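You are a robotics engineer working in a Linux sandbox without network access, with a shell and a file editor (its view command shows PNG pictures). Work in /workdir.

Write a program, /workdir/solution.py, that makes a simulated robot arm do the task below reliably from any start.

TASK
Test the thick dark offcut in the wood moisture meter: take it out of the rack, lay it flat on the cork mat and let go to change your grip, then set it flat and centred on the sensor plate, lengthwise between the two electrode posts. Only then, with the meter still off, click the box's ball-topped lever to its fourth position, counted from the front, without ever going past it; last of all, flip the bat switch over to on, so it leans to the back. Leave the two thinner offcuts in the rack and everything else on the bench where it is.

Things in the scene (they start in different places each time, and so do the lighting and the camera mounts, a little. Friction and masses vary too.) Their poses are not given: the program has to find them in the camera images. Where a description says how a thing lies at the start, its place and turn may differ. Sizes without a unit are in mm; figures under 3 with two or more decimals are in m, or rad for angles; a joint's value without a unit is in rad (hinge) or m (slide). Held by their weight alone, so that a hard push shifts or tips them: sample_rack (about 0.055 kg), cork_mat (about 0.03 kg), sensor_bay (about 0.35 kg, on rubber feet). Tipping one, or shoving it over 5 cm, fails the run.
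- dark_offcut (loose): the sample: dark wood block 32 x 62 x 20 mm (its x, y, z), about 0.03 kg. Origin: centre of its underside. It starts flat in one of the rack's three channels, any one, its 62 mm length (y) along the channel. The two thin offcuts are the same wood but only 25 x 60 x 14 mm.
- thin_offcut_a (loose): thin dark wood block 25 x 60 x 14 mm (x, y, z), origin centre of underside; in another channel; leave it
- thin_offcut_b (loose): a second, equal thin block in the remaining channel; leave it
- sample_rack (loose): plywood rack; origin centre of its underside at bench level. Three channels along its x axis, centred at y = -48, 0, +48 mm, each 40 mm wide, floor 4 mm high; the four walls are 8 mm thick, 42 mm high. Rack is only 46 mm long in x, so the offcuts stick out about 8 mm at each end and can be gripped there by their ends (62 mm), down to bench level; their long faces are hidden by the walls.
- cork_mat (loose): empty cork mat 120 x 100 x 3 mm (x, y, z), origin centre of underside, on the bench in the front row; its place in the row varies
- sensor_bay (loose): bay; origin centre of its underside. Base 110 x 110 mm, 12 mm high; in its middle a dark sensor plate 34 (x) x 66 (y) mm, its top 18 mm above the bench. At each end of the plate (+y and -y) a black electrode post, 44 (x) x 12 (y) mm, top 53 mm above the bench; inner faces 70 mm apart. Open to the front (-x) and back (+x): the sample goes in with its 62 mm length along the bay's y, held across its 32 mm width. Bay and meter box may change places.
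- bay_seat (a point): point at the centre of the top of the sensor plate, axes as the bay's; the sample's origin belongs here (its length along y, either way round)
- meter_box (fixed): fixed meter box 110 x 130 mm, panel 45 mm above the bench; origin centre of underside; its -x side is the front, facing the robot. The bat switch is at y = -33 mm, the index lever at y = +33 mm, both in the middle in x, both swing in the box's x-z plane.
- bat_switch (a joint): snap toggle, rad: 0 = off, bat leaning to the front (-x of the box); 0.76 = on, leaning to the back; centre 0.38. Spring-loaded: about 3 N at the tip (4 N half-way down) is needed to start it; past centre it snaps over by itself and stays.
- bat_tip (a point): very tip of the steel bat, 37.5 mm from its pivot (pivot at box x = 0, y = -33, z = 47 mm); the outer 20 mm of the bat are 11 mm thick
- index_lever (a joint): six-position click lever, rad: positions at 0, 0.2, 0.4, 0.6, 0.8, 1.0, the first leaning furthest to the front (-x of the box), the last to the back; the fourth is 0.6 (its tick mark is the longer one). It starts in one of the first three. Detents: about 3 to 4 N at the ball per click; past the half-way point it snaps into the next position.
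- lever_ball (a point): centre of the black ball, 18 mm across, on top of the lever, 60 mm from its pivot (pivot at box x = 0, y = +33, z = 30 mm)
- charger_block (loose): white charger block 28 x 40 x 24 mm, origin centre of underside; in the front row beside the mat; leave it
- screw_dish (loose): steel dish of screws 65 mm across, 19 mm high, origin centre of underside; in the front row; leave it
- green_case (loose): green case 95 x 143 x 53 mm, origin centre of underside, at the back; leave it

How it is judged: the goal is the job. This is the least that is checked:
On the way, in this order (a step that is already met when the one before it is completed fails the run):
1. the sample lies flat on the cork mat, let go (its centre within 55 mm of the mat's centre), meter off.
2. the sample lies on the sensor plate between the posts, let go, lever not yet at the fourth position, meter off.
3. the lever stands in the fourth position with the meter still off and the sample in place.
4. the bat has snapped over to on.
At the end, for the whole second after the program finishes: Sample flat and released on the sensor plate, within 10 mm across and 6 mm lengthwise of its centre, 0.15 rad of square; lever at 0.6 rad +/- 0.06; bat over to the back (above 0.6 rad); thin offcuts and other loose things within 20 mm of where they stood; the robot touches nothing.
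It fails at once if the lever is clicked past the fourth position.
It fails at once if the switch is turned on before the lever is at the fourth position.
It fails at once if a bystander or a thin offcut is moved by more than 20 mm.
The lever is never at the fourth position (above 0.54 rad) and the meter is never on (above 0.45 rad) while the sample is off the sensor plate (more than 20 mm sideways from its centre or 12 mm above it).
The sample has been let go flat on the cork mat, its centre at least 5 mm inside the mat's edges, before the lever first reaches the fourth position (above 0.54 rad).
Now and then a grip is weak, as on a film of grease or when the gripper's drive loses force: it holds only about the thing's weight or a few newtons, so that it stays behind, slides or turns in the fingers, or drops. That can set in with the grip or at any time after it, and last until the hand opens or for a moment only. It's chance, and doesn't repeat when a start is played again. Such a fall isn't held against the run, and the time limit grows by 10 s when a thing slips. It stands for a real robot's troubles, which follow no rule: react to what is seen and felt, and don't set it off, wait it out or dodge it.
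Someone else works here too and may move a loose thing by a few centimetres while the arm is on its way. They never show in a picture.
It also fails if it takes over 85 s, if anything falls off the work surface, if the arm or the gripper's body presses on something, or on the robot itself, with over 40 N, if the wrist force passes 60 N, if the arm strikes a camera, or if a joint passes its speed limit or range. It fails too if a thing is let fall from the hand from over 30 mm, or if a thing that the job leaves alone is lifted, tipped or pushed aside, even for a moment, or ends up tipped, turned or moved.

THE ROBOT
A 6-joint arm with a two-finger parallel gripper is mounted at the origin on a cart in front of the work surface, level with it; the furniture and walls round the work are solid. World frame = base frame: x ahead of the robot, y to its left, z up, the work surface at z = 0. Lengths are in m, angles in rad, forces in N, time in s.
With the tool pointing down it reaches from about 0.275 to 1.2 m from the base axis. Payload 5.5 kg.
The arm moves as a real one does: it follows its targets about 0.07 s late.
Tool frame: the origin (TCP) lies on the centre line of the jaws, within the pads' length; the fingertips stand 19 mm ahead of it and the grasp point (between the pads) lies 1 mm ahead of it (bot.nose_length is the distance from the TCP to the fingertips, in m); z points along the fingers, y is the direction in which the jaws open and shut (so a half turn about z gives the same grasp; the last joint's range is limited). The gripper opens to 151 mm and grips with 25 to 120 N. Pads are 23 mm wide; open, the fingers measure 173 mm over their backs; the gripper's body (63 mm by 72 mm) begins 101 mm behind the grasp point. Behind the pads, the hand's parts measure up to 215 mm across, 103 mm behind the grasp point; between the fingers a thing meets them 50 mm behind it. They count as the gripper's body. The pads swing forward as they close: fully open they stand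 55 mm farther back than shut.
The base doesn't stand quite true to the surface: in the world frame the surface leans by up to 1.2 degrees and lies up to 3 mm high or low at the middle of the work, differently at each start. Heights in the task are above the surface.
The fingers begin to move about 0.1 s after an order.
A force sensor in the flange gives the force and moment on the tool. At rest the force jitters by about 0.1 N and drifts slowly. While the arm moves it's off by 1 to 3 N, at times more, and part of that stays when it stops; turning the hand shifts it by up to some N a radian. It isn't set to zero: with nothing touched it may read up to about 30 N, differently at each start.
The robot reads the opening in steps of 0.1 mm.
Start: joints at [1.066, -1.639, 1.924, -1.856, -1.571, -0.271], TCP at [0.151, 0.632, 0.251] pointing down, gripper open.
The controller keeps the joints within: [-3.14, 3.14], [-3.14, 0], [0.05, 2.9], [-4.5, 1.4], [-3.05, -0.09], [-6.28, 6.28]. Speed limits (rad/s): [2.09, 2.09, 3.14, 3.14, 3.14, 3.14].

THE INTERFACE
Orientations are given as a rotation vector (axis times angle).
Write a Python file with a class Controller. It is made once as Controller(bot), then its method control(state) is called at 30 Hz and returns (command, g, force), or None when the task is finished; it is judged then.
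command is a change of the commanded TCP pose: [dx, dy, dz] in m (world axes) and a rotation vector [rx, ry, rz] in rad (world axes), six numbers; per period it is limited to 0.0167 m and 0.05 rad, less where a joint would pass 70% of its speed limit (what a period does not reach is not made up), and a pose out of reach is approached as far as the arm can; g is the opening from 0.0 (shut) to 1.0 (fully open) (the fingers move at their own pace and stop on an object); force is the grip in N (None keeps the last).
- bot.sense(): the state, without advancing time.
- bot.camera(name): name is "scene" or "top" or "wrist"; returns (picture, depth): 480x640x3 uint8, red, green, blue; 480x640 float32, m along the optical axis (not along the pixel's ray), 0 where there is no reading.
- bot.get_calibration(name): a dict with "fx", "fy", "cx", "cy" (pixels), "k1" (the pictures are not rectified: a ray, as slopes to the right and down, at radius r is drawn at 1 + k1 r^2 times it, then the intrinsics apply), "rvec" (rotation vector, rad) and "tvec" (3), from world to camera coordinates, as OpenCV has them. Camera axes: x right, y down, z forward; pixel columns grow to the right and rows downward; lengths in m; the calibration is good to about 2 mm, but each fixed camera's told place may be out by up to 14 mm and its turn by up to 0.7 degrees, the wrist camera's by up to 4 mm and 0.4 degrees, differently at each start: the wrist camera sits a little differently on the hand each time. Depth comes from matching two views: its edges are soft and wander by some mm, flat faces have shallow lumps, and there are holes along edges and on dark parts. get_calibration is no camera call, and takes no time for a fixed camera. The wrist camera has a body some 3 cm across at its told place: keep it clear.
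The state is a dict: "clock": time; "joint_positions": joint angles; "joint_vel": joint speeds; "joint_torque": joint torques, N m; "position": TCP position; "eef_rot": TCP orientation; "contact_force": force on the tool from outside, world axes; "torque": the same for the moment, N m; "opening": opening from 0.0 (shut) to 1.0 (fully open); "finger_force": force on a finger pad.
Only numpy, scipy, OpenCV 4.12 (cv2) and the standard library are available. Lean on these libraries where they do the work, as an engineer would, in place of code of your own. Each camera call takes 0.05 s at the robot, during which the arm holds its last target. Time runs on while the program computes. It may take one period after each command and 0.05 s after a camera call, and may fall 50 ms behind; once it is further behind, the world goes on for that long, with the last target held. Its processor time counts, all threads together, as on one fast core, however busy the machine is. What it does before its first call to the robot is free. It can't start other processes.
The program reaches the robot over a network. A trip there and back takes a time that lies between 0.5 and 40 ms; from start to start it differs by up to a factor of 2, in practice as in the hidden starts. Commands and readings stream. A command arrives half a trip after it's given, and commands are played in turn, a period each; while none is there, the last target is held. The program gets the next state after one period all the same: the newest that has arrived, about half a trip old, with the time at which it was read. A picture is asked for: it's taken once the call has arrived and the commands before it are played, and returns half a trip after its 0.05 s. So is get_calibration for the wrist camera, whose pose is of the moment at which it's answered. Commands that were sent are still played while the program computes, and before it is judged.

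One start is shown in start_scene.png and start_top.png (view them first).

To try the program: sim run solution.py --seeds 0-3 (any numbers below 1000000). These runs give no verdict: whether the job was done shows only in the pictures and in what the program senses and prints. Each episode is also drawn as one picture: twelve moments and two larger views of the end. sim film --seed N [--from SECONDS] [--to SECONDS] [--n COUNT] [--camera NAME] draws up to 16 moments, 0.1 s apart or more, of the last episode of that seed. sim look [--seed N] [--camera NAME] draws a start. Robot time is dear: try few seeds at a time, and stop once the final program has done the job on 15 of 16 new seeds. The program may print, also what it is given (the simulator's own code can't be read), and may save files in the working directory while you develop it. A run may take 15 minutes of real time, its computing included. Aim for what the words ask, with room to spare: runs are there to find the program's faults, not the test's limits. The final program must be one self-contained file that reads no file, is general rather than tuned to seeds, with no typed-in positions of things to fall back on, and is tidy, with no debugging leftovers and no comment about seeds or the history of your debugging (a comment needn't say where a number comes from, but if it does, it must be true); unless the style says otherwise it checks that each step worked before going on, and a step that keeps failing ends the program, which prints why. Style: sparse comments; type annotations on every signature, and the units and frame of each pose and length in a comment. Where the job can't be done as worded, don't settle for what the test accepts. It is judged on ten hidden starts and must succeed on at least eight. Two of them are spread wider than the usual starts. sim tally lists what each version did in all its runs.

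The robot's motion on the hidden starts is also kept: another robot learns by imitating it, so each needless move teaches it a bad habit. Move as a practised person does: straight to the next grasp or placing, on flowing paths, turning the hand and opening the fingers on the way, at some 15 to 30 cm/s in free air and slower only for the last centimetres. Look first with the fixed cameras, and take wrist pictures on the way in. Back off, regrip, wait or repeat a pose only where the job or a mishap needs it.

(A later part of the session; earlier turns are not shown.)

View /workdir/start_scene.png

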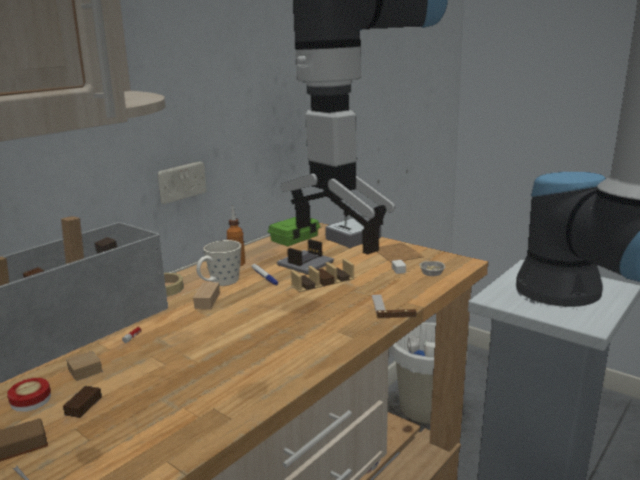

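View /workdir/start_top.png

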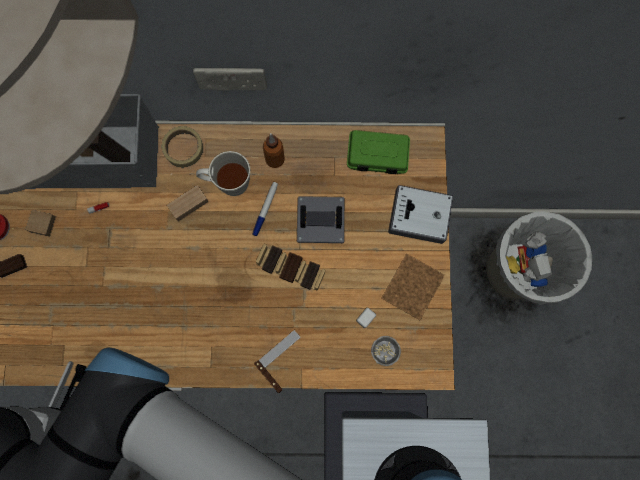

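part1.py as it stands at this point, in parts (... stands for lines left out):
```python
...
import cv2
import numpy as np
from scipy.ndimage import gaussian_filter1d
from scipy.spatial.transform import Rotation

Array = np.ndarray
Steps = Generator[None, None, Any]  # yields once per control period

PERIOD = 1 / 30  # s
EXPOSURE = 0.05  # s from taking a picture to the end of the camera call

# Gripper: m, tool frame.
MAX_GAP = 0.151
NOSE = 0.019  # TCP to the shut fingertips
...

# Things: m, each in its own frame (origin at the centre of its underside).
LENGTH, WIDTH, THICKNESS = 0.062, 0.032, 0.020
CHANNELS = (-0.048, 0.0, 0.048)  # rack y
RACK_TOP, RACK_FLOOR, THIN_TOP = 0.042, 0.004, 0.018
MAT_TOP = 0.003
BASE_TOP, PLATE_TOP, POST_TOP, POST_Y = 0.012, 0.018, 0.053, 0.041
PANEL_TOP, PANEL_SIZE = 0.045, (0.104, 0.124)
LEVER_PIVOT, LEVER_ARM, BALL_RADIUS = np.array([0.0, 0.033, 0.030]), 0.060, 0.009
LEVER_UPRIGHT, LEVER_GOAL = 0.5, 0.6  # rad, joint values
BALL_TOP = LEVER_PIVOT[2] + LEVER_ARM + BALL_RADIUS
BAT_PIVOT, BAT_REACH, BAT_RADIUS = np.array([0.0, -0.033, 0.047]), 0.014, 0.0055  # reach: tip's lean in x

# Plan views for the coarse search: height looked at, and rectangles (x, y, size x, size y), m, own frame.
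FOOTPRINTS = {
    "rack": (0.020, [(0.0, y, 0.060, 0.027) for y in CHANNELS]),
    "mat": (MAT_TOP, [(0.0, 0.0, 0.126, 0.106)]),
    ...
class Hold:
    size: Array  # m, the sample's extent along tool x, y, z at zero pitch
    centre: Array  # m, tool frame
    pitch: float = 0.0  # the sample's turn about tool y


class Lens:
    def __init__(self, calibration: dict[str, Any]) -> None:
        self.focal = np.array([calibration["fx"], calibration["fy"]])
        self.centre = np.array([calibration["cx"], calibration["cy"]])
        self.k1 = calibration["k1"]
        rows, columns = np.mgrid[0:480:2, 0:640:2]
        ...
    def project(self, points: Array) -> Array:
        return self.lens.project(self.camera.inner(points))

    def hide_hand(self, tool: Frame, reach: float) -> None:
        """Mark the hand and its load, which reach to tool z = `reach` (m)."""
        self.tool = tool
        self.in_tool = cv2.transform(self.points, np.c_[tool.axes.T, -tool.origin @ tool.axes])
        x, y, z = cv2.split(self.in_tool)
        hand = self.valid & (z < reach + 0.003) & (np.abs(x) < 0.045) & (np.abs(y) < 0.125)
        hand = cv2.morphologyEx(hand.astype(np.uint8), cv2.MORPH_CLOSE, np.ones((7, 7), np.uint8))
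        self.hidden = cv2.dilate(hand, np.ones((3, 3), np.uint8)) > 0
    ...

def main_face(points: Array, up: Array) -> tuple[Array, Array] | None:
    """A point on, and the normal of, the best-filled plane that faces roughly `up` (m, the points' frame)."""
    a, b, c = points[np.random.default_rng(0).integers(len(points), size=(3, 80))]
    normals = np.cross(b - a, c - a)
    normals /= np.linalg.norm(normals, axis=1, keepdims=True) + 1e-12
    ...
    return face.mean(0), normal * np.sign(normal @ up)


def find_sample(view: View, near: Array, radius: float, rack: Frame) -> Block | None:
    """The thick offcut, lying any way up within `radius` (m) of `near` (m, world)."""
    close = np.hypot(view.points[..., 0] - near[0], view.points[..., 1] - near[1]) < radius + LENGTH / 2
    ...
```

```bash
cd /workdir; python3 - <<'E'
s=open('part1.py').read()
s=s.replace("(0.104, 0.124)","(0.102, 0.122)").replace("0.012**2","0.015**2")
s=s.replace('''    def hide_hand(self, tool: Frame, reach: float) -> None:
        """Mark the hand and its load, which reach to tool z = `reach` (m)."""
        self.tool = tool
        self.in_tool = cv2.transform(self.points, np.c_[tool.axes.T, -tool.origin @ tool.axes])
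        x, y, z = cv2.split(self.in_tool)
''','''    def points_in(self, frame: Frame) -> Array:
        return cv2.transform(self.points, np.c_[frame.axes.T, -frame.origin @ frame.axes])

    def hide_hand(self, tool: Frame, reach: float) -> None:
        """Mark the hand and its load, which reach to tool z = `reach` (m)."""
        x, y, z = cv2.split(self.points_in(tool))
''')
s=s.replace('''    pitch: float = 0.0  # the sample's turn about tool y
''','''    pitch: float = 0.0  # the sample's turn about tool y

    def half_height(self, hand_pitch: float) -> float:
        """m from the sample's centre down to its lowest edge."""
        tilt = hand_pitch + self.pitch
        return (self.size[2] * abs(np.cos(tilt)) + self.size[0] * abs(np.sin(tilt))) / 2
''')
s=s[:s.index("def find_sample")]+'''def grow_face(view: View, mask: Array, seed: tuple[int, int]) -> tuple[Array, Frame, Array] | None:
    """The flat, evenly coloured patch of `mask` round the pixel `seed` (column, row).

    Returns its pixels, the frame of its bounding rectangle (world, x along the longer side) and the sides (m).
    """
    disc = cv2.circle(np.zeros(mask.shape, np.uint8), seed, 10, 1, -1) > 0
    core = disc & mask & view.valid
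    face = main_face(view.points[core].astype(float), UP)
    if face is None:
        return None
    light = view.colour.sum(-1)
    alike = mask & (light < 1.3 * np.median(light[core]) + 15)
    for _ in range(2):
        top, normal = face
        patch = alike.copy()
        patch[alike] = ~view.valid[alike] | (np.abs((view.points[alike] - top) @ normal) < 0.0045)
        patch = cv2.morphologyEx(patch.astype(np.uint8), cv2.MORPH_OPEN, np.ones((3, 3), np.uint8))
        labels = cv2.connectedComponents(patch, connectivity=4)[1]
        if not labels[core].any():
            return None
        patch = labels == np.bincount(labels[core])[1:].argmax() + 1
        face = main_face(view.points[patch & view.valid].astype(float), UP) or face
    top, normal = face
    if normal[2] > np.cos(0.15):
        normal = view.standing(top, 0.0).axes[:, 2]
    plane = Frame(top, Rotation.align_vectors([normal], [UP])[0].as_matrix())
    rays = view.lens.rays[patch] @ view.camera.axes.T
    hits = view.camera.origin + rays * ((top - view.camera.origin) @ normal / (rays @ normal))[:, None]
    (x, y), (a, b), degrees = cv2.minAreaRect(plane.inner(hits)[:, :2].astype(np.float32))
    rectangle = plane.nudged(np.array([x, y, np.radians(degrees + (90 if b > a else 0))]))
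    return patch, rectangle, np.array([max(a, b), min(a, b)])


def find_sample(view: View, near: Array, radius: float, rack: Frame) -> Block | None:
    """The thick offcut, lying any way up within `radius` (m) of `near` (m, world)."""
    close = np.hypot(view.points[..., 0] - near[0], view.points[..., 1] - near[1]) < radius + LENGTH / 2
    raised = close & (view.height > 0.008) & (view.height < 0.13)
    beside = cv2.dilate(raised.astype(np.uint8), np.ones((7, 7), np.uint8)) > 0
    mask = dark_wood(view) & ~view.hidden & (raised | (beside & ~view.valid))
    found = []
    for _ in range(7):
        _, inradius, _, seed = cv2.minMaxLoc(cv2.distanceTransform(mask.astype(np.uint8), cv2.DIST_L2, 3))
        if inradius < 3:
            break
        face = grow_face(view, mask, seed)
        mask &= cv2.circle(np.zeros(mask.shape, np.uint8), seed, 4, 1, -1) == 0
        if face is None:
            continue
        patch, top, sides = face
        mask &= ~patch
        height = float(view.above(top.origin))
        misfits = np.abs(LIES[:, :2] - sides) @ [0.5, 1] + 3 * np.maximum(LIES[:, 2] - height, 0)
        if height < THIN_TOP + 0.003 and np.all(np.abs(rack.inner(top.origin)[:2]) < (0.045, 0.085)):
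            misfits += 0.008
        print("    blob", top.origin, sides, round(height, 4), misfits, top.axes[:, 2])
        size = LIES[misfits.argmin()]
        found.append((misfits.min(), Block(Frame(top.outer([0, 0, -size[2] / 2]), top.axes), size)))
    if not found:
        return None
    misfit, block = min(found, key=lambda pair: pair[0])
    edges = outline(view, block.frame, (0, 0, 0), block.size, DARK)
    block.frame, score = refine(view, block.frame, edges, (0.005, 0.003, 0.12))
    print("  sample", block.frame.origin, wrap(block.frame.yaw), block.size, misfit, score)
    return block if misfit < 0.014 else None


def measure_hold(view: View, tool: Frame, hold: Hold) -> Hold:
    """Where the sample now sits between the pads; unchanged unless it has clearly slid or turned."""
    points = view.points_in(tool)
    between = np.all(np.abs(points) < (0.045, hold.size[1] / 2 - 0.003, 0.04), axis=-1)
    points = points[between & view.valid & dark_wood(view)].astype(float)
    face = main_face(points, -UP)
    if face is None:
        return hold
    top, normal = face
    pitch = float(np.arctan2(-normal[0], -normal[2]))
    lie = Frame(top * [1, 0, 1], Rotation.from_rotvec([0, pitch, 0]).as_matrix())
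    along, _, off = lie.inner(points).T
    ends = np.percentile(along[np.abs(off) < 0.002], (1, 99))
    centre = lie.outer([ends.mean(), 0, hold.size[2] / 2])
    print("  hold", centre * 1000, hold.centre * 1000, round(pitch, 3), np.ptp(ends))
    if abs(pitch - hold.pitch) < 0.1:
        pitch = hold.pitch
    return Hold(hold.size, np.where(np.abs(centre - hold.centre) > (0.004, 0, 0.002), centre, hold.centre), pitch)
'''
s=s.replace('''    a, b, c = points[np.random''','''    if len(points) < 25:
        return None
    a, b, c = points[np.random''')
s=s.replace('''CHANNELS =''','''LIES = np.array([(LENGTH, WIDTH, THICKNESS), (LENGTH, THICKNESS, WIDTH), (WIDTH, THICKNESS, LENGTH)])
CHANNELS =''')
s=s.replace('''PERIOD = 1''','''UP = np.array([0.0, 0.0, 1.0])
PERIOD = 1''')
s=s.replace('''def wrap(''','''class Mishap(Exception):
    """The sample is not where it should be and has to be looked for."""


def wrap(''')
open('part1.py','w').write(s)
E
cat > part2.py <<'E'


def find_thick_channel(view: View, rack: Frame) -> Block:
    """The sample's rough place: the channel whose offcut stands highest and is widest."""
    x, y, z = cv2.split(view.points_in(rack))
    dark = view.valid & (np.abs(x) < 0.028) & (view.colour.sum(-1) < 0.6 * view.wood.sum())
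    bulk = [z[dark & (np.abs(y - channel) < 0.02)].sum() for channel in CHANNELS]
    centre = rack.outer([0, CHANNELS[int(np.argmax(bulk))], RACK_FLOOR + THICKNESS / 2])
    return Block(Frame(centre, rack.axes), LIES[0])


def orient_bay(view: View, bay: Frame) -> Frame:
    """The base is square: of its two possible yaws, take the one that puts the posts where it is dark."""
    options = [view.standing(bay.origin, wrap(bay.yaw + quarter)) for quarter in (0.0, np.pi / 2)]
    posts = list(product(np.linspace(-0.018, 0.018, 7), (-POST_Y, POST_Y), np.linspace(0.03, POST_TOP, 4)))
    light = [cv2.remap(view.rgb, view.project(option.outer(posts)).astype(np.float32)[None], None,
                       cv2.INTER_LINEAR).mean() for option in options]
    return options[int(np.argmin(light))]


def finger_room(view: View, block: Block, axis: int, gap: float) -> bool:
    """Whether fingers `gap` m apart can come down either side of the block along its x (0) or y (1) axis."""
    local = view.points_in(Frame(block.frame.origin, turn(block.frame.yaw + axis * np.pi / 2)))
    along, across, z = cv2.split(local)
    inner = block.size[axis] / 2 + 0.005
    swept = (np.abs(along) > inner) & (np.abs(along) < gap / 2 + FINGER + 0.002) & (np.abs(across) < PAD_HALF_WIDTH)
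    return (swept & view.valid & ~view.hidden & (z > 0.006 - block.size[2] / 2) & ~dark_wood(view)).sum() < 15


def hand_rotation(pose: Array) -> Rotation:
    return Rotation.from_euler("yxz", [pose[4], np.pi, pose[3]])


def tool_frame(state: dict[str, Any]) -> Frame:
    return Frame(np.array(state["position"]), Rotation.from_rotvec(state["eef_rot"]).as_matrix())


def lift(dz: float) -> Array:
    """A change of hand pose by dz m along world z."""
    return np.array([0.0, 0.0, dz, 0.0, 0.0])


def stroke(change: Array, speed: float = CRUISE, at_least: int = 1) -> Array:
    """Per-period pose increments that make `change` with soft ramps, at up to `speed` m/s."""
    periods = float(at_least)
    for distance, top, acceleration in ((np.linalg.norm(change[:3]), speed, ACCELERATION),
                                        (np.linalg.norm(change[3:]), TURN_RATE, TURN_ACCELERATION)):
        peak = min(top, np.sqrt(distance * acceleration)) + 1e-9
        periods = max(periods, (distance / peak + peak / acceleration) / PERIOD)
    count = int(np.ceil(periods))
    ramp = min(count / 2, max(4.0, speed / ACCELERATION / PERIOD))
    to_end = np.minimum(np.arange(count) + 0.5, count - np.arange(count) - 0.5)
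    rate = 1 - np.cos(np.pi * np.minimum(to_end / ramp, 1))
    return np.outer(rate / rate.sum(), change)


class Motion:
    """The commanded hand pose and the increments still to be sent. Strokes that overlap add up to a flowing path."""

    def __init__(self, tool: Frame) -> None:
        self.pose = np.r_[tool.origin, tool.yaw, 0.0]
        self.plan = np.zeros((0, 5))
        self.last = np.zeros(5)

    @property
    def goal(self) -> Array:
        return self.pose + self.plan.sum(0)

    def add(self, increments: Array, delay: int = 0) -> None:
        delay = max(delay, 0)
        self.plan = np.pad(self.plan, ((0, max(0, delay + len(increments) - len(self.plan))), (0, 0)))
        self.plan[delay:delay + len(increments)] += increments

    def then(self, pose: Array, speed: float = CRUISE, overlap: int = 0) -> None:
        """Go on to `pose`, starting `overlap` periods before the present plan ends."""
        self.add(stroke(pose - self.goal, speed), len(self.plan) - overlap)

    def steer(self, pose: Array) -> None:
        """Bend the present plan so that it ends at `pose`."""
        self.add(stroke(pose - self.goal, at_least=max(len(self.plan), 1)))

    def brake(self, periods: int) -> None:
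        self.plan = np.outer(np.linspace(1, 0, periods + 2)[1:-1], self.last)

    def command(self) -> Array:
        step = self.plan[0] if len(self.plan) else np.zeros(5)
        self.plan = self.plan[1:]
        # What the robot would clip is carried over, so that `pose` stays true.
        wrist = np.abs(step[3:]).sum() + np.linalg.norm(step[:2]) / np.linalg.norm(self.pose[:2])
        excess = max(np.linalg.norm(step[:3]) / 0.016, np.linalg.norm(step[3:]) / 0.048, wrist / 0.068)
        if excess > 1:
            self.add((step - step / excess)[None])
            step = step / excess
        before, self.pose, self.last = hand_rotation(self.pose), self.pose + step, step
        return np.r_[step[:3], (hand_rotation(self.pose) * before.inv()).as_rotvec()]


class Controller:
    def __init__(self, bot: Any) -> None:
        for name, grid in product(FOOTPRINTS, (WIDE_GRID, NEAR_GRID)):
            stencil_spectra(name, grid)
        self.bot = bot
        self.states: deque[dict[str, Any]] = deque(maxlen=12)
        self.gap = MAX_GAP  # m, ordered
        self.hold: Hold | None = None
        self.rested = False  # the sample has been seen lying flat on the mat, let go
        self.script = self.job()

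    def control(self, state: dict[str, Any]) -> tuple[Array, float, float] | None:
        self.states.append(state)
        try:
            next(self.script)
        except StopIteration:
            return None
        except Failure as failure:
            print(f"Giving up: {failure}.")
            return None
        return self.motion.command(), self.gap / MAX_GAP, GRIP_FORCE

    def job(self) -> Steps:
        sample = self.survey()
        yield from self.seat(sample)
        yield from self.set_lever()
        yield from self.switch_on()
        print("Done: sample seated, lever at the fourth position, meter on.")

    # Sensing

    @property
    def jaws(self) -> float:
        """The measured gap, m."""
        return self.states[-1]["opening"] * MAX_GAP

    @property
    def force(self) -> Array:
        """N, world axes, not zeroed."""
        return np.array(self.states[-1]["contact_force"])

    def recent_force(self) -> Array:
        return np.median([state["contact_force"] for state in self.states], axis=0)

    def survey(self) -> Block:
        """Find everything roughly with the top camera, and calibrate the wrist camera on the fingertips."""
        tool = tool_frame(self.states[-1])
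        self.motion = Motion(tool)
        calibration = self.bot.get_calibration("wrist")
        self.lens, told = Lens(calibration), camera_frame(calibration)
        told = Frame(tool.inner(told.origin), tool.axes.T @ told.axes)
        self.mount = true_mount(self.bot.camera("wrist")[0], self.lens, told)  # tool frame

        calibration = self.bot.get_calibration("top")
        lens, camera = Lens(calibration), camera_frame(calibration)
        for _ in range(3):
            view = View(*self.bot.camera("top"), lens, camera)
            found = {name: search(view, name, WORKSPACE, WIDE_GRID) for name in FOOTPRINTS}
            missing = [name for name, (_, score) in found.items() if score < 0.3]
            if not missing:
                break
        else:
            raise Failure(f"the top camera does not show the {' or the '.join(missing)}")
        # The top camera's height error is larger than the bench's, which is close to world z = 0.
        self.rack, self.mat, bay, self.box = (found[name][0] for name in ("rack", "mat", "bay", "box"))
        self.bay = orient_bay(view, bay)
        sample = find_thick_channel(view, self.rack)
        sample.frame.origin[2] = RACK_FLOOR + THICKNESS / 2
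        for thing in (self.rack, self.mat, self.bay, self.box):
            thing.origin[2] = 0.0
        print("top", *[(f.origin[:2], round(f.yaw, 2)) for f in (self.rack, self.mat, self.bay, self.box, sample.frame)])
        raised = (view.height[::2, ::2] > 0.012) & (view.height[::2, ::2] < 0.2)
        self.clutter = np.c_[view.points[::2, ::2][raised][:, :2], view.height[::2, ::2][raised]]  # m, world
        return sample

    def look(self) -> View:
        """A wrist picture, posed where the hand was when it was taken; also updates the hold."""
        rgb, depth = self.bot.camera("wrist")
        after = self.bot.sense()
        states = list({state["clock"]: state for state in (*self.states, after)}.values())[-3:]
        times = [state["clock"] - after["clock"] + EXPOSURE for state in states]
        reference = Rotation.from_rotvec(after["eef_rot"])
        turns = (Rotation.from_rotvec([state["eef_rot"] for state in states]) * reference.inv()).as_rotvec()
        pose = np.polyfit(times, np.c_[[state["position"] for state in states], turns], len(states) - 1)[-1]
        tool = Frame(pose[:3], (Rotation.from_rotvec(pose[3:]) * reference).as_matrix())
        view = View(rgb, depth, self.lens, Frame(tool.outer(self.mount.origin), tool.axes @ self.mount.axes))
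        print(f"look t={after['clock']:.2f}", tool.origin, round(tool.yaw, 2))
        reach = tip_reach(self.jaws)
        if self.hold:
            self.hold = measure_hold(view, tool, self.hold)
            reach = max(reach, self.hold.centre[2] + self.hold.half_height(0.0))
        view.hide_hand(tool, reach)
        return view

    # Moving

    def tick(self) -> Steps:
        yield
        if self.hold and self.jaws < self.hold.size[1] - 0.007:
            raise Mishap("the sample slipped out of the fingers")

    def finish(self, left: int = 0, limit: float = 15.0) -> Steps:
        """Play the plan until `left` periods remain. False if a force of over `limit` N stopped it."""
        baseline = self.recent_force()
        while len(self.motion.plan) > left:
            yield from self.tick()
            if np.linalg.norm(self.force - baseline) > limit:
                print("  bump", self.force - baseline)
                self.halt()
                return False
            baseline += 0.03 * (self.force - baseline)
        return True

    def halt(self) -> None:
        """Drop the plan and take the target back to where the hand is."""
        self.motion.brake(0)
        self.motion.add(np.r_[self.states[-1]["position"] - self.motion.pose[:3], 0, 0][None])

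    def set_gap(self, gap: float, done: Callable[[], bool]) -> Steps:
        self.gap = gap
        for _ in range(45):
            yield from self.tick()
            if done():
                return

    def skyline(self, path: Array) -> Array:
        """World z (m) of the highest thing near each xy of `path`."""
        thin = [*self.rack.outer([(0, y, RACK_TOP) for y in (-0.072, 0, 0.072)]),
                *self.bay.outer([(0, y, POST_TOP) for y in (-POST_Y, POST_Y)]),
                *self.box.outer([(x, y, BALL_TOP) for x, y in product((-0.02, 0.01), (-0.033, 0.033))])]
        points = np.r_[self.clutter, thin]
        return np.array([points[near, 2].max(initial=0.0)
                         for near in cKDTree(points[:, :2]).query_ball_point(path[:, :2], 0.065)])

    def travel(self, target: Array) -> None:
        """Plan one arc to `target`: up, across and down overlap as far as the things on the bench allow."""
        start = self.motion.goal
        across = stroke((target - start) * [1, 1, 0, 1, 1])
        path = start + across.cumsum(0)
        below = max(NOSE, self.hold.centre[2] + self.hold.half_height(0.0)) if self.hold else NOSE
        needed = self.skyline(path) + below + 0.012
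        under_way = [np.abs(path - end)[:, [0, 1, 3]] @ [1, 1, 0.04] > 0.004 for end in (start, target)]
        needed[~under_way[0]] = np.minimum(needed[~under_way[0]], start[2])
        needed[~under_way[1]] = np.minimum(needed[~under_way[1]], target[2])
        top = max(needed.max() + 0.004, start[2], target[2])

        def lead(vertical: Array, z: float, floor: Array) -> int:
            heights = np.r_[z + np.abs(vertical[:, 2]).cumsum(), np.full(len(floor), top)]
            return next(n for n in range(len(vertical) + 1) if np.all(heights[n:n + len(floor)] >= floor - 1e-6))

        up = stroke(lift(top - start[2]))
        down = stroke(lift(target[2] - top), at_least=len(across) if top - start[2] < 0.005 else 1)
        begin = max(len(self.motion.plan) - 5, 0)
        leave = begin + lead(up, start[2], needed)
        self.motion.add(up, begin)
        self.motion.add(across, leave)
        self.motion.add(down, leave + len(across) + lead(down, target[2], needed[::-1]) - len(down))

    def approach(self, target: Array, sight: Callable[[View], Array | None]) -> Steps:
        """Travel to hover at `target`, correcting it from wrist pictures on the way in.

        sight(view) gives the hover pose or None. Returns whether the last picture confirmed it.
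        """
        self.travel(target)
        remaining = np.abs(self.motion.plan[::-1, :4]).cumsum(0) @ [1, 1, 1, 0.1]
        distant = np.linalg.norm((target - self.motion.pose)[:2]) > 0.05
        lefts = [int((remaining < 0.06).sum())] if distant else []
        for left in lefts + [3] * 4:
            if not (yield from self.finish(left)):
                self.motion.then(self.motion.goal + lift(0.02))
                yield from self.finish(limit=np.inf)
                raise Failure("the hand ran into something")
            target = sight(self.look())
            if target is None:
                if left == 3:
                    self.motion.then(self.motion.goal + lift(0.02))
                continue
            change = target - self.motion.goal
            if np.linalg.norm(change[:2]) > 0.05 or abs(change[3]) > 0.5:
                self.travel(target)
                continue
            self.motion.steer(target)
            if left == 3 and np.linalg.norm(change[:2]) < 0.012:
                return True
        return False

    # The sample

    def seat(self, sample: Block) -> Steps:
        for _ in range(8):
            try:
                sample = yield from self.pick(sample)
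                if self.rested and sample.flat and self.hold.size[1] == WIDTH:
                    sample = yield from self.put_in_bay()
                    if sample is None:
                        return
                else:
                    sample = yield from self.put_on_mat()
            except Mishap as mishap:
                print(f"{self.states[-1]['clock']:.1f} s: {mishap}; looking for it.")
                sample = yield from self.look_for_sample()
        raise Failure("the sample could not be seated on the sensor plate")

    def on_mat(self, sample: Block) -> bool:
        x, y, z = self.mat.inner(sample.frame.origin)
        return sample.flat and np.hypot(x, y) < 0.035 and z < MAT_TOP + THICKNESS / 2 + 0.005

    def choose_grasp(self, sample: Block, view: View | None) -> tuple[int, float]:
        """The block's axis along which the jaws shut, and their opening (m) on the way down."""
        axes = (1, 0) if sample.flat and (self.rested or self.on_mat(sample)) else (0, 1)
        if np.abs(sample.frame.axes[2, :2]).max() > 0.2:
            axes = np.argsort(np.abs(sample.frame.axes[2, :2]))
        options = [(axis, sample.size[axis] + play) for axis in axes for play in (0.022, 0.010)]
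        return next((option for option in options if view is None or finger_room(view, sample, *option)), options[1])

    def pick(self, sample: Block) -> Steps:
        """Grip the sample, expected as given; returns it as it was found."""
        axis = 0

        def hover(view: View | None) -> Array | None:
            nonlocal sample, axis
            if view is not None:
                seen = find_sample(view, sample.frame.origin, 0.11, self.rack)
                if seen is None:
                    return None
                sample = seen
                if not self.rested and np.linalg.norm(self.mat.inner(sample.frame.origin)) < 0.08:
                    self.mat = find_mat(view, self.mat) or self.mat
                    self.rested = self.on_mat(sample)
            axis, self.gap = self.choose_grasp(sample, view)
            middle = (self.motion.goal[3] + np.pi / 2) / 2
            yaw = middle + wrap(sample.frame.yaw + (1 - axis) * np.pi / 2 - middle)
            centre = sample.frame.origin
            tips = max(centre[2] + sample.size[2] / 2 + 0.03, min(self.skyline(centre[None])[0], 0.06) + 0.008)
            return np.r_[centre[:2], tips + tip_reach(sample.size[axis]), yaw, 0.0]

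        if not (yield from self.approach(hover(None), hover)):
            raise Mishap("the sample is not where it was expected")
        size = np.array([sample.size[1 - axis], sample.size[axis], sample.size[2]])
        tips = 0.006 if size[2] == THICKNESS else 0.008  # m below the sample's centre
        depth = tip_reach(size[1]) - tips
        self.motion.then(np.r_[self.motion.goal[:2], sample.frame.origin[2] + depth, self.motion.goal[3:]], 0.14, 6)
        if not (yield from self.finish(limit=8.0)):
            raise Mishap("the fingers met something on the way down")
        yield from self.set_gap(size[1] - 0.014, self.jaws_stopped)
        print(f"  grip t={self.states[-1]['clock']:.2f}", self.jaws, self.states[-1]["finger_force"])
        if abs(self.jaws - size[1]) > 0.005:
            raise Mishap("the fingers did not shut on the sample")
        self.hold = Hold(size, np.array([0.0, 0.0, depth]))
        if not sample.flat:
            normal = hand_rotation(self.motion.pose).inv().apply(sample.frame.axes[:, 2])
            self.hold.pitch = float(np.arctan2(-normal[0], -normal[2]))
        return sample

    def jaws_stopped(self) -> bool:
        openings = np.array([state["opening"] for state in self.states]) * MAX_GAP
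        return np.ptp(openings[-3:]) < 0.0004 and openings[0] - openings[-1] > 0.003

    def holding_at(self, spot: Array, yaw: float, pitch: float) -> Array:
        """The hand pose that brings the held sample's lowest edge to the level of `spot` (m, world), centred on it."""
        pose = np.r_[spot + UP * self.hold.half_height(pitch), yaw, pitch]
        pose[:3] -= hand_rotation(pose).apply(self.hold.centre)
        return pose

    def set_down(self, clearance: float) -> Steps:
        """Lower the sample by about `clearance` m until it touches, and let go."""
        level = self.motion.goal[2] - clearance
        self.motion.then(self.motion.goal - lift(clearance - 0.003), 0.12, 4)
        self.motion.add(np.tile(lift(-CREEP * PERIOD), (int(0.006 / CREEP / PERIOD), 1)), len(self.motion.plan) - 4)
        if (yield from self.finish(14, limit=7.0)):
            yield from self.finish(limit=4.0)
        print(f"  touch t={self.states[-1]['clock']:.2f}", (self.states[-1]["position"][2] - level) * 1000)
        if self.states[-1]["position"][2] - level > 0.018:
            self.motion.then(np.r_[self.motion.goal[:2], level + clearance, self.motion.goal[3:]])
            yield from self.finish(limit=np.inf)
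            return False
        width, self.hold = self.hold.size[1], None
        yield from self.set_gap(width + 0.02, lambda: self.jaws > width + 0.006)
        return True

    def put_on_mat(self) -> Steps:
        """Lay the sample on the mat; returns where it should lie."""
        size = self.hold.size
        # Lying on its side, it is put down leaning so far that it falls flat.
        roll = 0.85 if size[0] == THICKNESS else 0.0
        # The quarter turn for the change of grip is shared between this trip and the one to the bay.
        now, last = self.motion.goal[3], self.bay.yaw + np.pi / 2
        yaw = (now + last) / 2 + np.copysign(np.pi / 4, now - last)
        if roll or size[1] != LENGTH:
            yaw = np.pi / 2

        def hover(view: View | None) -> Array | None:
            if view is not None:
                mat = find_mat(view, self.mat)
                if mat is None:
                    return None
                self.mat = mat
            pitch = float(np.clip(roll - self.hold.pitch, -0.4, 0.9))
            return self.holding_at(self.mat.outer([0, 0, MAT_TOP + 0.045]), yaw, pitch)

        for _ in range(3):
            if (yield from self.approach(hover(None), hover)) and (yield from self.set_down(0.045)):
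                lie = LIES[0] if roll else np.r_[np.sort(size[:2])[::-1], size[2]]
                heading = yaw + (np.pi / 2 if size[1] == lie[0] else 0.0)
                return Block(Frame(self.mat.outer([0, 0, MAT_TOP + lie[2] / 2]), turn(heading)), lie)
        raise Failure("the sample could not be laid on the mat")

    def put_in_bay(self) -> Steps:
        """Set the sample on the sensor plate; returns None if it is seated, else the sample as it lies."""
        clearance = POST_TOP - PLATE_TOP + 0.014

        def hover(view: View | None) -> Array | None:
            if view is not None:
                bay = find_bay(view, self.bay)
                if bay is None:
                    return None
                self.bay = bay
            spot = self.bay.outer([0, 0, PLATE_TOP]) + UP * clearance
            return self.holding_at(spot, self.bay.yaw + np.pi / 2, float(np.clip(-self.hold.pitch, -0.4, 0.4)))

        for _ in range(3):
            if (yield from self.approach(hover(None), hover)) and (yield from self.set_down(clearance)):
                break
        else:
            raise Failure("the sample could not be lowered between the posts")
        self.motion.then(np.r_[self.motion.goal[:2], self.bay.origin[2] + POST_TOP + 0.04, self.motion.goal[3], 0.0])
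        yield from self.finish(4)
        view = self.look()
        self.bay = find_bay(view, self.bay) or self.bay
        sample = find_sample(view, self.bay.origin, 0.06, self.rack)
        if sample is None:
            raise Mishap("the sample is not in the bay")
        offset = self.bay.inner(sample.frame.origin) - UP * (PLATE_TOP + THICKNESS / 2)
        skew = wrap(sample.frame.yaw - self.bay.yaw - np.pi / 2)
        print("  seated", offset * 1000, skew)
        return None if sample.flat and np.all(np.abs(offset) < (0.005, 0.0045, 0.004)) and abs(skew) < 0.1 else sample

    def look_for_sample(self) -> Steps:
        """Stop, rise and search below the hand, then further round."""
        self.hold = None
        here = self.motion.pose.copy()
        self.motion.brake(5)
        self.gap = max(self.gap, self.jaws) + 0.012
        ahead = turn(here[3])[:2, 0]
        for shift, z in ((0.0, 0.12), (-0.1, 0.2), (-0.2, 0.25)):
            self.travel(np.r_[here[:2] + shift * ahead, max(z, here[2]), here[3], 0.0])
            yield from self.finish(limit=np.inf)
            self.gap = LENGTH + 0.022
            for _ in range(2):
                for _ in range(6):
                    yield
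                sample = find_sample(self.look(), here, 0.2 - shift, self.rack)
                if sample is not None:
                    return sample
        raise Failure("the sample is lost")

    # The meter: the shut fingers push with the back of one finger, jaws along the box's x axis.

    def at_box(self, face_x: float, y: float, tips: float, side: int = 1) -> Array:
        """The hand pose that has the fingertips at height `tips` and the finger's back that faces
        box `side` * x at (face_x, y); m, box frame."""
        point = self.box.outer([face_x - side * TIP_BACK, y, tips]) + UP * NOSE
        return np.r_[point, self.box.yaw + np.pi / 2, 0.0]

    def before_bat(self) -> Array:
        return self.at_box(-BAT_REACH - BAT_RADIUS - 0.009, BAT_PIVOT[1], BAT_PUSH_HEIGHT)

    def set_lever(self) -> Steps:
        angle = 0.0
        above = BALL_TOP + 0.012

        def beside_ball(joint: float, play: float, tips: float, side: int) -> Array:
            return self.at_box(ball_centre(joint)[0] - side * (BALL_RADIUS + play), LEVER_PIVOT[1], tips, side)

        def hover(view: View) -> Array | None:
            nonlocal angle
            box = find_box(view, self.box)
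            if box is None:
                return None
            self.box, seen = box, lever_angle(view, box)
            angle = angle if seen is None else seen
            return beside_ball(angle, 0.008, above, 1)

        self.gap = 0.0
        if not (yield from self.approach(beside_ball(angle, 0.008, above, 1), hover)):
            raise Failure("the meter box was not found with the wrist camera")
        side, aim = 1, LEVER_GOAL - 0.015
        for _ in range(4):
            self.motion.then(beside_ball(angle, 0.008, LEVER_PUSH_HEIGHT, side), 0.14, 4)
            self.motion.then(beside_ball(aim, 0.0, LEVER_PUSH_HEIGHT, side), 0.035, 4)
            yield from self.finish(limit=14.0)
            for _ in range(3):
                yield
            self.motion.then(beside_ball(aim, 0.014, LEVER_PUSH_HEIGHT if side > 0 else above, side))
            self.motion.then(self.before_bat() + lift(0.0 if side > 0 else above - BAT_PUSH_HEIGHT), 0.2, 7)
            yield from self.finish(2)
            seen = lever_angle(self.look(), self.box)
            if seen is None:
                raise Failure("the lever's ball is not to be seen")
            if abs(seen - LEVER_GOAL) < 0.035:
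                self.motion.then(self.before_bat())
                return
            if seen > LEVER_GOAL + 0.1:
                raise Failure("the lever went past the fourth position")
            angle, side = seen, 1 if seen < LEVER_GOAL else -1
            aim += side * 0.025
            self.travel(beside_ball(angle, 0.008, above, side))
        raise Failure("the lever would not stay in the fourth position")

    def switch_on(self) -> Steps:
        for face_x in (-0.001, 0.001, 0.003):
            self.motion.then(self.before_bat(), overlap=2)
            self.motion.then(self.at_box(face_x, BAT_PIVOT[1], BAT_PUSH_HEIGHT), 0.05, 3)
            yield from self.finish(limit=14.0)
            self.motion.then(self.at_box(-0.012, BAT_PIVOT[1], BAT_PUSH_HEIGHT))
            self.motion.then(self.at_box(-0.03, BAT_PIVOT[1] - 0.025, BALL_TOP + 0.03), 0.2, 6)
            yield from self.finish(limit=np.inf)
            if bat_is_on(self.look(), self.box):
                return
        raise Failure("the bat switch would not snap over")
E
python3 - <<'E'
s=open('/workdir/part1.py').read()
s=s.replace("from scipy.spatial.transform","from scipy.spatial import cKDTree\nfrom scipy.spatial.transform")
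s=s.replace('''# Gripper:''','''CRUISE, CREEP, ACCELERATION = 0.27, 0.015, 0.8  # m/s, m/s, m/s^2
TURN_RATE, TURN_ACCELERATION = 1.3, 4.0  # rad/s, rad/s^2

# Gripper:''')
s=s.replace('''
# Plan views''','''LEVER_PUSH_HEIGHT, BAT_PUSH_HEIGHT = 0.075, 0.070  # of the fingertips

# Plan views''')
open('/workdir/part1.py','w').write(s)
E
cat part1.py part2.py > work.py
cat > dbg.py <<'E'

import pickle,os
np.set_printoptions(precision=4,suppress=True,linewidth=160)
_C=Controller
class Controller(_C):
    def __init__(s,bot):
        super().__init__(bot);s.log=[];s.views=[]
    def look(s):
        h=s.hold;v=super().look();s.views.append((s.states[-1]['clock'],v.rgb,np.where(v.valid,v.camera.inner(v.points)[...,2],0).astype('f4'),v.camera.origin,v.camera.axes,v.hidden,s.jaws));return v
    def control(s,st):
        try:r=super().control(st)
        except Exception:
            import traceback;traceback.print_exc();r=None
        s.log.append(np.r_[st['clock'],st['position'],st['contact_force'],st['opening']*.151,st['finger_force'],s.motion.pose])
        if r is None:
            k='%d'%(abs(s.log[0][4])*1e4);print('KEY',k)
            pickle.dump((np.array(s.log),s.views,{n:(getattr(s,n).origin,getattr(s,n).axes) for n in('rack','mat','bay','box')}),open('/workdir/data/r%s.pkl'%k,'wb'))
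        return r
E
OMP_NUM_THREADS=1 python3 t1.py | tail -n +25 | grep -E "blob|sample|mat|box"; cat work.py dbg.py > d.py; sim run d.py --seeds 0-1
```

```text
    blob [0.3612 0.4054 0.0269] [0.059  0.0309] 0.0246 [0.0026 0.0345 0.1365] [0.0183 0.004  0.9998]
    blob [0.3325 0.4441 0.0211] [0.0569 0.0249] 0.0184 [0.0225 0.0562 0.1561] [0.0183 0.004  0.9998]
    blob [0.3907 0.369  0.0204] [0.0543 0.0183] 0.0185 [0.03   0.054  0.1513] [0.0183 0.004  0.9998]
  sample [0.3607 0.4061 0.0169] 0.664759346874114 [0.062 0.032 0.02 ] 0.0025502973347902302 0.41864751810154915
    blob [0.3626 0.4034 0.0267] [0.0597 0.0351] 0.0245 [0.0042 0.0388 0.1415] [0.0181 0.0043 0.9998]
    blob [0.3328 0.4444 0.021 ] [0.0579 0.0244] 0.0184 [0.0224 0.0551 0.1561] [0.0181 0.0043 0.9998]
    blob [0.3903 0.3702 0.0202] [0.0572 0.0219] 0.0183 [0.0256 0.0535 0.1537] [0.0181 0.0043 0.9998]
  sample [0.3606 0.4064 0.0167] 0.6593769843161019 [0.062 0.032 0.02 ] 0.00424996593594551 0.42128912145470776
  mat [0.409  0.209  0.0018] -0.20950611440149045 0.6531115770339966
  mat [0.409  0.209  0.0016] -0.2095046259622576 0.5743219256401062
  box [ 0.557   0.229  -0.0006] 0.5264572501182556 [ 0.5585  0.2269 -0.0007] 0.5347583187563779 0.6190197238930627
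  box [ 0.561  0.229 -0.001] 0.8026899695396423 [ 0.5578  0.228  -0.0009] 0.5328806510060949 0.6234083744032403
    blob [0.4001 0.3188 0.025 ] [0.0598 0.0325] 0.0243 [0.0016 0.0367 0.1395] [-0.0057 -0.0134  0.9999]
    blob [0.3903 0.272  0.0185] [0.0559 0.0246] 0.0185 [0.0229 0.0561 0.155 ] [-0.0057 -0.0134  0.9999]
    blob [0.3764 0.2245 0.0179] [0.0581 0.0206] 0.0187 [0.0253 0.0506 0.1517] [-0.0057 -0.0134  0.9999]
  sample [0.3997 0.3179 0.0149] -0.2813854096308175 [0.062 0.032 0.02 ] 0.0016343893259763709 0.6789484314568891
    blob [0.3996 0.3186 0.0248] [0.06   0.0328] 0.0244 [0.0017 0.0366 0.1396] [-0.005  -0.0133  0.9999]
    blob [0.3893 0.2715 0.0182] [0.0586 0.0229] 0.0185 [0.0234 0.0532 0.1547] [-0.005  -0.0133  0.9999]
    blob [0.3766 0.2233 0.0175] [0.058  0.0208] 0.0185 [0.0258 0.0513 0.1523] [-0.005  -0.0133  0.9999]
  sample [0.3993 0.3178 0.0148] -0.2655022153748252 [0.062 0.032 0.02 ] 0.0017417279779911032 0.667751946475214
  mat [ 0.441  -0.043  -0.0037] -0.20945834061998525 0.7349815368652344
  mat [ 0.441  -0.043  -0.0041] -0.20945732737772213 0.6436216235160828
  box [ 0.613  -0.023  -0.0027] 0.5892699360847473 [ 0.6119 -0.0229 -0.0027] -0.10477556631803628 0.683437290948937
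  box [ 0.613  -0.023  -0.0029] 0.7995869517326355 [ 0.6116 -0.0236 -0.0029] -0.10859068488142 0.6542811465283642
    blob [0.4353 0.4108 0.0214] [0.0606 0.0308] 0.0244 [0.0019 0.0343 0.138 ] [-0.0159 -0.0027  0.9999]
    blob [0.4294 0.5062 0.0155] [0.0564 0.0237] 0.0183 [0.0242 0.0556 0.155 ] [-0.0159 -0.0027  0.9999]
    blob [0.4294 0.4594 0.0154] [0.0587 0.0238] 0.0183 [0.0229 0.0545 0.1562] [-0.0159 -0.0027  0.9999]
  sample [0.4356 0.4118 0.0114] 0.07001536626368021 [0.062 0.032 0.02 ] 0.0019138743281364445 0.39751122489215035
    blob [0.4362 0.4086 0.0215] [0.0599 0.0373] 0.0245 [0.0063 0.0408 0.1437] [-0.0158 -0.0027  0.9999]
    blob [0.4294 0.5068 0.0155] [0.0581 0.0229] 0.0183 [0.0241 0.0539 0.155 ] [-0.0158 -0.0027  0.9999]
    blob [0.4301 0.461  0.0154] [0.0572 0.0236] 0.0184 [0.0236 0.0548 0.155 ] [-0.0158 -0.0027  0.9999]
  sample [0.4357 0.4124 0.0115] 0.06306437435539158 [0.062 0.032 0.02 ] 0.006344307377934455 0.4019522405163236
  mat [ 0.489   0.225  -0.0033] 0.1047085221653652 0.7230014801025391
  mat [ 0.489   0.225  -0.0033] 0.10470758798286185 0.7047156095504761
  box [0.645  0.209  0.0003] 0.6601585149765015 [0.6462 0.2062 0.0003] -0.06256820127715815 0.6534403103579198
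  box [0.645 0.205 0.   ] 0.7932997941970825 [0.6467 0.2068 0.0001] -0.056921629907828994 0.6664581752540153
    blob [0.402  0.3671 0.0275] [0.0595 0.0317] 0.0246 [0.0016 0.0352 0.1377] [ 0.007  -0.0132  0.9999]
    blob [0.3808 0.3245 0.021 ] [0.055  0.0222] 0.0185 [0.0257 0.0541 0.1521] [ 0.007  -0.0132  0.9999]
    blob [0.3553 0.2794 0.0207] [0.0577 0.0222] 0.0186 [0.024  0.0525 0.1532] [ 0.007  -0.0132  0.9999]
  sample [0.4017 0.3665 0.0175] -0.49187832524617736 [0.062 0.032 0.02 ] 0.0015993201285600667 0.7048749457957219
    blob [0.4019 0.3672 0.0275] [0.0601 0.0317] 0.0246 [0.0012 0.0349 0.1381] [ 0.0072 -0.0134  0.9999]
    blob [0.3814 0.3235 0.0211] [0.0576 0.0225] 0.0186 [0.0238 0.0528 0.1534] [ 0.0072 -0.0134  0.9999]
    blob [0.3558 0.2782 0.0207] [0.0583 0.023 ] 0.0186 [0.0229 0.0529 0.1542] [ 0.0072 -0.0134  0.9999]
  sample [0.4021 0.3665 0.0175] -0.49998201330703207 [0.062 0.032 0.02 ] 0.0011961077451705937 0.6671386797085666
  mat [ 0.425   0.053  -0.0006] 0.10475091239155991 0.681327760219574
  mat [ 0.429   0.053  -0.0006] 0.1047527719176793 0.6147266626358032
  box [0.649  0.201  0.0015] 0.6382301449775696 [0.6497 0.1992 0.0015] 0.04086132744833053 0.7166047298453531
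  box [0.653  0.201  0.0013] 0.7933517694473267 [0.6506 0.2005 0.0013] 0.044651007190415676 0.7291136900291605
seed 0: ran (21.9 s)
  peaks (forces smoothed over 0.04 s; joint_speed as a share of its limit): {'wrist_N': 23.41, 'joint_speed': 0.42}
  printed:
    mount [ 2.112 -0.264  1.584] 0.7089488498456827
    top (array([0.386, 0.324]), -0.52) (array([0.434, 0.048]), 0.1) (array([ 0.61 , -0.028]), -0.31) (array([0.654, 0.2  ]), 0.0) (array([0.41  , 0.3654]), -0.52)
    look t=1.74 [0.3867 0.3895 0.0914] 1.07
        blob [0.4004 0.366  0.0273] [0.063  0.0303] 0.0244 [0.0022 0.0335 0.1385] [ 0.0077 -0.0127  0.9999]
        blob [0.3785 0.3232 0.0208] [0.0576 0.0181] 0.0183 [0.0291 0.0531 0.1537] [ 0.0077 -0.0127  0.9999]
        blob [0.3597 0.2715 0.0204] [0.0386 0.0136] 0.0184 [0.043  0.067  0.1486] [ 0.0077 -0.0127  0.9999]
      sample [0.4011 0.367  0.0173] -0.48219566663022206 [0.062 0.032 0.02 ] 0.0021550579220056543 0.44963358829339445
    look t=2.02 [0.4049 0.3672 0.0712] 1.07
        blob [0.4024 0.3668 0.0276] [0.06   0.0308] 0.0245 [0.0022 0.0342 0.1372] [ 0.007  -0.0134  0.9999]
        blob [0.3794 0.3209 0.021 ] [0.0569 0.0169] 0.0184 [0.0304 0.0544 0.1543] [ 0.007  -0.0134  0.9999]
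        blob [0.3717 0.2674 0.0207] [0.0197 0.0126] 0.0188 [0.0521 0.0761 0.1511] [ 0.007  -0.0134  0.9999]
      sample [0.402  0.3667 0.0176] -0.5012879944346071 [0.062 0.032 0.02 ] 0.002163316041231156 0.4458105964448117
      grip t=2.92 0.06087262599469496 37.97863304615021
    look t=4.53 [0.429  0.0984 0.0777] 0.49
      hold [0.6031 0.     6.4865] [0.     0.     6.1296] 0.014 0.030486510136076235
      mat [ 0.426   0.056  -0.0008] 0.10475420971568207 0.43280401825904846
    look t=4.81 [0.4301 0.0575 0.0727] 0.39
      hold [0.5396 0.     6.3935] [0.     0.     6.1296] -0.001 0.03019881824989578
      mat [ 0.442   0.048  -0.0013] -1.4661131494604254 0.4550946354866028
    look t=5.09 [0.4334 0.0516 0.0628] 0.38
      hold [0.3619 0.     6.487 ] [0.     0.     6.1296] -0.008 0.030402152982487284
      mat [ 0.43    0.052  -0.0007] 0.10475265911979643 0.4546228349208832
    look t=5.34 [0.4382 0.0485 0.0631] 0.38
      hold [0.5248 0.     6.4968] [0.     0.     6.1296] 0.011 0.030579685748481782
      mat [ 0.43    0.052  -0.0006] 0.10475553784746189 0.44009873270988464
      bump [-4.3558  1.3602 24.0811]
      touch t=5.94 0.5568564802489808
    look t=7.69 [0.43   0.0518 0.0694] 1.92
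    look t=8.11 [0.4298 0.0519 0.0805] 1.95
    look t=8.53 [0.4298 0.0519 0.1005] 1.95
    look t=8.94 [0.4298 0.0519 0.1205] 1.95
    8.9 s: the sample is not where it was expected; looking for it.
    look t=9.43 [0.4301 0.0518 0.1265] 1.95
        blob [0.4402 0.0612 0.0229] [0.0608 0.0312] 0.0234 [0.0014 0.0376 0.1414] [ 0.0069 -0.0072  1.    ]
        blob [0.2841 0.1603 0.0157] [0.0827 0.0134] 0.0143 [0.0459 0.0699 0.1749] [ 0.0069 -0.0072  1.    ]
      sample [0.4404 0.0606 0.0129] 0.6804033528139581 [0.062 0.032 0.02 ] 0.001437048345804215 0.6213872799162694
    look t=10.73 [0.44   0.0604 0.0715] 0.72
        blob [0.4417 0.0622 0.023 ] [0.0604 0.0305] 0.0234 [0.0023 0.0371 0.1404] [ 0.0069 -0.0146  0.9999]
      sample [0.4404 0.0619 0.013 ] 0.6889762294410215 [0.062 0.032 0.02 ] 0.0023279422074556355 0.6124897810131696
      mat [ 0.438   0.048  -0.0006] -1.4661176937930265 0.36222192645072937
      grip t=11.63 0.03036822281167109 35.35006105899811
    look t=12.61 [ 0.5656 -0.0046  0.0905] 1.11
      hold [ 1.0292  0.     11.3631] [ 0.      0.     11.0637] 0.001 0.05938590354771464
      bay [ 0.606  -0.024  -0.0016] 0.44150421023368835 [ 0.6041 -0.0259 -0.0016] -0.25743909027438655 0.5910756791798009
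    look t=12.88 [ 0.6012 -0.024   0.09  ] 1.26
      hold [ 1.0114  0.     11.3291] [ 0.      0.     11.0637] 0.005 0.0584672018854648
      bay [ 0.6081 -0.0219 -0.0012] 0.3991212844848633 [ 0.6048 -0.0259 -0.0012] -0.25023948246822486 0.6030740469523278
      bump [-2.4859  0.3491  4.1821]
      touch t=13.48 1.086996478142435
    look t=14.16 [ 0.6045 -0.0259  0.0787] 1.32
      bay [ 0.6048 -0.0219 -0.0013] 0.3337155282497406 [ 0.6047 -0.0261 -0.0014] -0.2455187341845649 0.49872776719539
        blob [ 0.6044 -0.0252  0.0372] [0.0611 0.0301] 0.0386 [0.0023 0.0106 0.0949] [ 0.007  -0.0114  0.9999]
      sample [ 0.6041 -0.0248  0.0272] 1.323379874134882 [0.062 0.032 0.02 ] 0.002331388100981713 0.39705176294530287
      seated [-1.1663  1.374   0.5785] -0.0018977184754496168
    look t=15.20 [0.6    0.1717 0.1345] 1.51
      box [0.65  0.2   0.001] 0.7430493235588074 [0.65   0.1986 0.001 ] 0.04086548385259355 0.6969234283606678
      lever 0.11999999999999988 165.94444444444446
    look t=15.51 [0.5997 0.2225 0.1349] 1.59
      box [0.65   0.2026 0.001 ] 0.5024146437644958 [0.6493 0.1986 0.001 ] 0.03901901186333385 0.6725363921973952
      lever 0.11999999999999988 147.42592592592592
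    look t=17.62 [0.6133 0.1675 0.0903] 1.61
      lever 0.6099999999999997 155.87037037037035
      bump [-11.9234  -0.9409   9.8812]
    look t=18.71 [0.6132 0.138  0.1489] 1.61
      bat 45 -0.01031059312395342
    look t=20.59 [0.6132 0.138  0.1489] 1.61
      bat 62 0.009817314363317158
    Done: sample seated, lever at the fourth position, meter on.
    KEY 97767
seed 1: ran (20.42 s)
  peaks (forces smoothed over 0.04 s; joint_speed as a share of its limit): {'wrist_N': 17.93, 'joint_speed': 0.42}
  printed:
    mount [1.464 3.504 0.84 ] 0.6734310250564357
    top (array([0.354, 0.424]), 0.63) (array([0.394, 0.216]), -0.1) (array([0.618, 0.064]), -0.1) (array([0.55 , 0.248]), 0.52) (array([0.3543, 0.4239]), 0.63)
    look t=1.48 [0.3308 0.4479 0.0927] 2.1
        blob [0.3622 0.4033 0.0268] [0.0597 0.0379] 0.0245 [0.007  0.0414 0.1442] [0.0191 0.0046 0.9998]
        blob [0.3311 0.4451 0.0211] [0.0585 0.0267] 0.0184 [0.0198 0.0571 0.1586] [0.0191 0.0046 0.9998]
        blob [0.3972 0.3707 0.02  ] [0.0438 0.015 ] 0.0182 [0.0394 0.0634 0.1502] [0.0191 0.0046 0.9998]
        blob [0.4072 0.3579 0.0187] [0.0322 0.0187] 0.0171 [0.045  0.069  0.1441] [-0.5978  0.7919  0.125 ]
      sample [0.36   0.4064 0.0168] 0.6669522768478662 [0.062 0.032 0.02 ] 0.00702718661725521 0.42376083850192403
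    look t=1.79 [0.3567 0.4149 0.0684] 2.22
        blob [0.363  0.4041 0.0265] [0.0606 0.0377] 0.0245 [0.0064 0.0409 0.1445] [0.0186 0.0042 0.9998]
        blob [0.3329 0.4442 0.0206] [0.0589 0.0241] 0.0182 [0.0228 0.0549 0.1568] [0.0186 0.0042 0.9998]
        blob [0.3912 0.368  0.02  ] [0.06   0.0217] 0.0184 [0.0242 0.0516 0.1546] [0.0186 0.0042 0.9998]
      sample [0.3655 0.4008 0.0165] 0.6630973518189105 [0.062 0.032 0.02 ] 0.006407385855913161 0.42592314663050984
      grip t=2.69 0.06087262599469496 37.49127924442291
    look t=3.84 [0.3883 0.2577 0.077 ] 2.54
      hold [7.918  0.     6.3325] [0.     0.     6.1296] 0.009 0.02992081274732978
      mat [0.402  0.24   0.0015] 0.4189158939027363 0.28451162576675415
    look t=4.10 [0.394  0.2224 0.0726] 2.62
      hold [7.9522 0.     6.3714] [7.918  0.     6.1296] 0.016 0.029799033276400162
      mat [0.406  0.2    0.0012] -0.3142329560222739 0.3608759045600891
    look t=4.48 [0.4076 0.2026 0.0649] 2.64
      hold [7.9192 0.     6.3529] [7.918  0.     6.1296] 0.002 0.029585769972070314
      mat [0.406  0.208  0.0014] -0.10476656181676554 0.442005455493927
      bump [-4.3514 -1.4126 13.6391]
      touch t=5.18 0.6377211836217922
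    look t=6.90 [0.4064 0.208  0.0714] 1.1
    look t=7.32 [0.4058 0.208  0.0816] 1.06
    look t=7.74 [0.4059 0.208  0.1024] 1.06
    look t=8.16 [0.4059 0.208  0.1216] 1.06
    8.1 s: the sample is not where it was expected; looking for it.
    look t=8.64 [0.4062 0.208  0.1285] 1.06
        blob [0.4179 0.2028 0.0334] [0.0605 0.0331] 0.032 [0.0019 0.0139 0.1174] [ 0.1172 -0.2948  0.9483]
        blob [0.3918 0.3694 0.0201] [0.0582 0.0263] 0.0184 [0.0204 0.0569 0.1581] [0.0202 0.0014 0.9998]
        blob [0.25   0.3025 0.0187] [0.0597 0.0126] 0.014 [0.0386 0.0626 0.1653] [ 0.1261 -0.1044  0.9865]
      sample [0.4163 0.204  0.0234] -0.46575892304147715 [0.062 0.032 0.02 ] 0.0018533246368169776 0.6569347983314616
    look t=10.19 [0.416  0.2041 0.0815] 2.64
        blob [0.4166 0.2042 0.0248] [0.0612 0.0308] 0.0234 [0.0016 0.0369 0.1411] [0.0178 0.0034 0.9998]
      sample [0.4173 0.2035 0.0148] -0.4511463300561447 [0.062 0.032 0.02 ] 0.0015661296546459202 0.6505821517086514
      mat [0.39   0.208  0.0018] 1.4661217397518331 0.4407215118408203
      grip t=11.12 0.030232042440318303 35.47003448009491
    look t=12.28 [0.5853 0.0868 0.0909] 1.67
      hold [ 0.7735  0.     11.5607] [ 0.      0.     11.0637] 0.012 0.05911662600146561
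      bay [ 0.626  0.048 -0.002] 0.17315147817134857 [ 0.6247  0.0452 -0.002 ] -0.10856059410912809 0.4908844558211309
    look t=12.53 [0.613  0.0675 0.0909] 1.5
      hold [ 0.8206  0.     11.4932] [ 0.      0.     11.0637] 0.014 0.05893846072917827
      bay [ 0.626   0.048  -0.0019] 0.33215951919555664 [ 0.6244  0.0456 -0.0019] -0.12296390957290848 0.5427939882980458
    look t=12.85 [0.6216 0.0543 0.0869] 1.46
      hold [ 0.929   0.     11.4738] [ 0.      0.     11.0637] 0.013 0.05890621224229052
      bay [ 0.6244  0.0496 -0.0016] 0.3494477868080139 [ 0.6248  0.0463 -0.0016] -0.12152326973491691 0.5360288759477593
      bump [-1.5245  1.3327  8.5651]
      touch t=13.45 1.3312194398000867
    look t=14.13 [0.6248 0.0464 0.0782] 1.45
      bay [ 0.6248  0.0463 -0.002 ] 0.3155638873577118 [ 0.6251  0.0458 -0.002 ] -0.12392399616455958 0.47586277706258473
        blob [0.6246 0.047  0.0366] [0.0633 0.029 ] 0.0387 [0.0037 0.0097 0.0946] [ 0.0209 -0.0024  0.9998]
        blob [0.6311 0.0877 0.0511] [0.0424 0.011 ] 0.0532 [0.0308 0.0188 0.0405] [ 0.0209 -0.0024  0.9998]
        blob [0.6226 0.0109 0.0461] [0.0219 0.0046] 0.0482 [0.0474 0.0354 0.0618] [-0.2259  0.2964  0.928 ]
      sample [0.6245 0.0472 0.0267] 1.4609321408421336 [0.062 0.032 0.02 ] 0.003678321674466134 0.40166104053565865
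      seated [-1.3475  1.378   0.6782] 0.014059810211796586
    look t=15.22 [0.5109 0.2136 0.1348] 1.98
      box [ 0.558   0.228  -0.0009] 0.6140056252479553 [ 0.5584  0.2259 -0.0009] 0.5371542452322238 0.5955086338203207
      lever 0.0999999999999999 104.68055555555556
    look t=15.57 [0.4959 0.2358 0.1317] 2.1
      box [ 0.5544  0.2299 -0.0007] 0.4581928253173828 [ 0.5581  0.2261 -0.0008] 0.5275473201238746 0.5934061490958928
      lever 0.0999999999999999 73.99537037037038
    look t=17.73 [0.5412 0.1831 0.0891] 2.1
      lever 0.6199999999999997 102.8425925925926
    look t=19.11 [0.5558 0.1566 0.1475] 2.1
      bat 61 0.010306034103764617
    Done: sample seated, lever at the fourth position, meter on.
    KEY 27630
seed 0 drawn, picture: /workdir/pics/film_30_0.png
seed 1 drawn, picture: /workdir/pics/film_30_1.png
2 run
```

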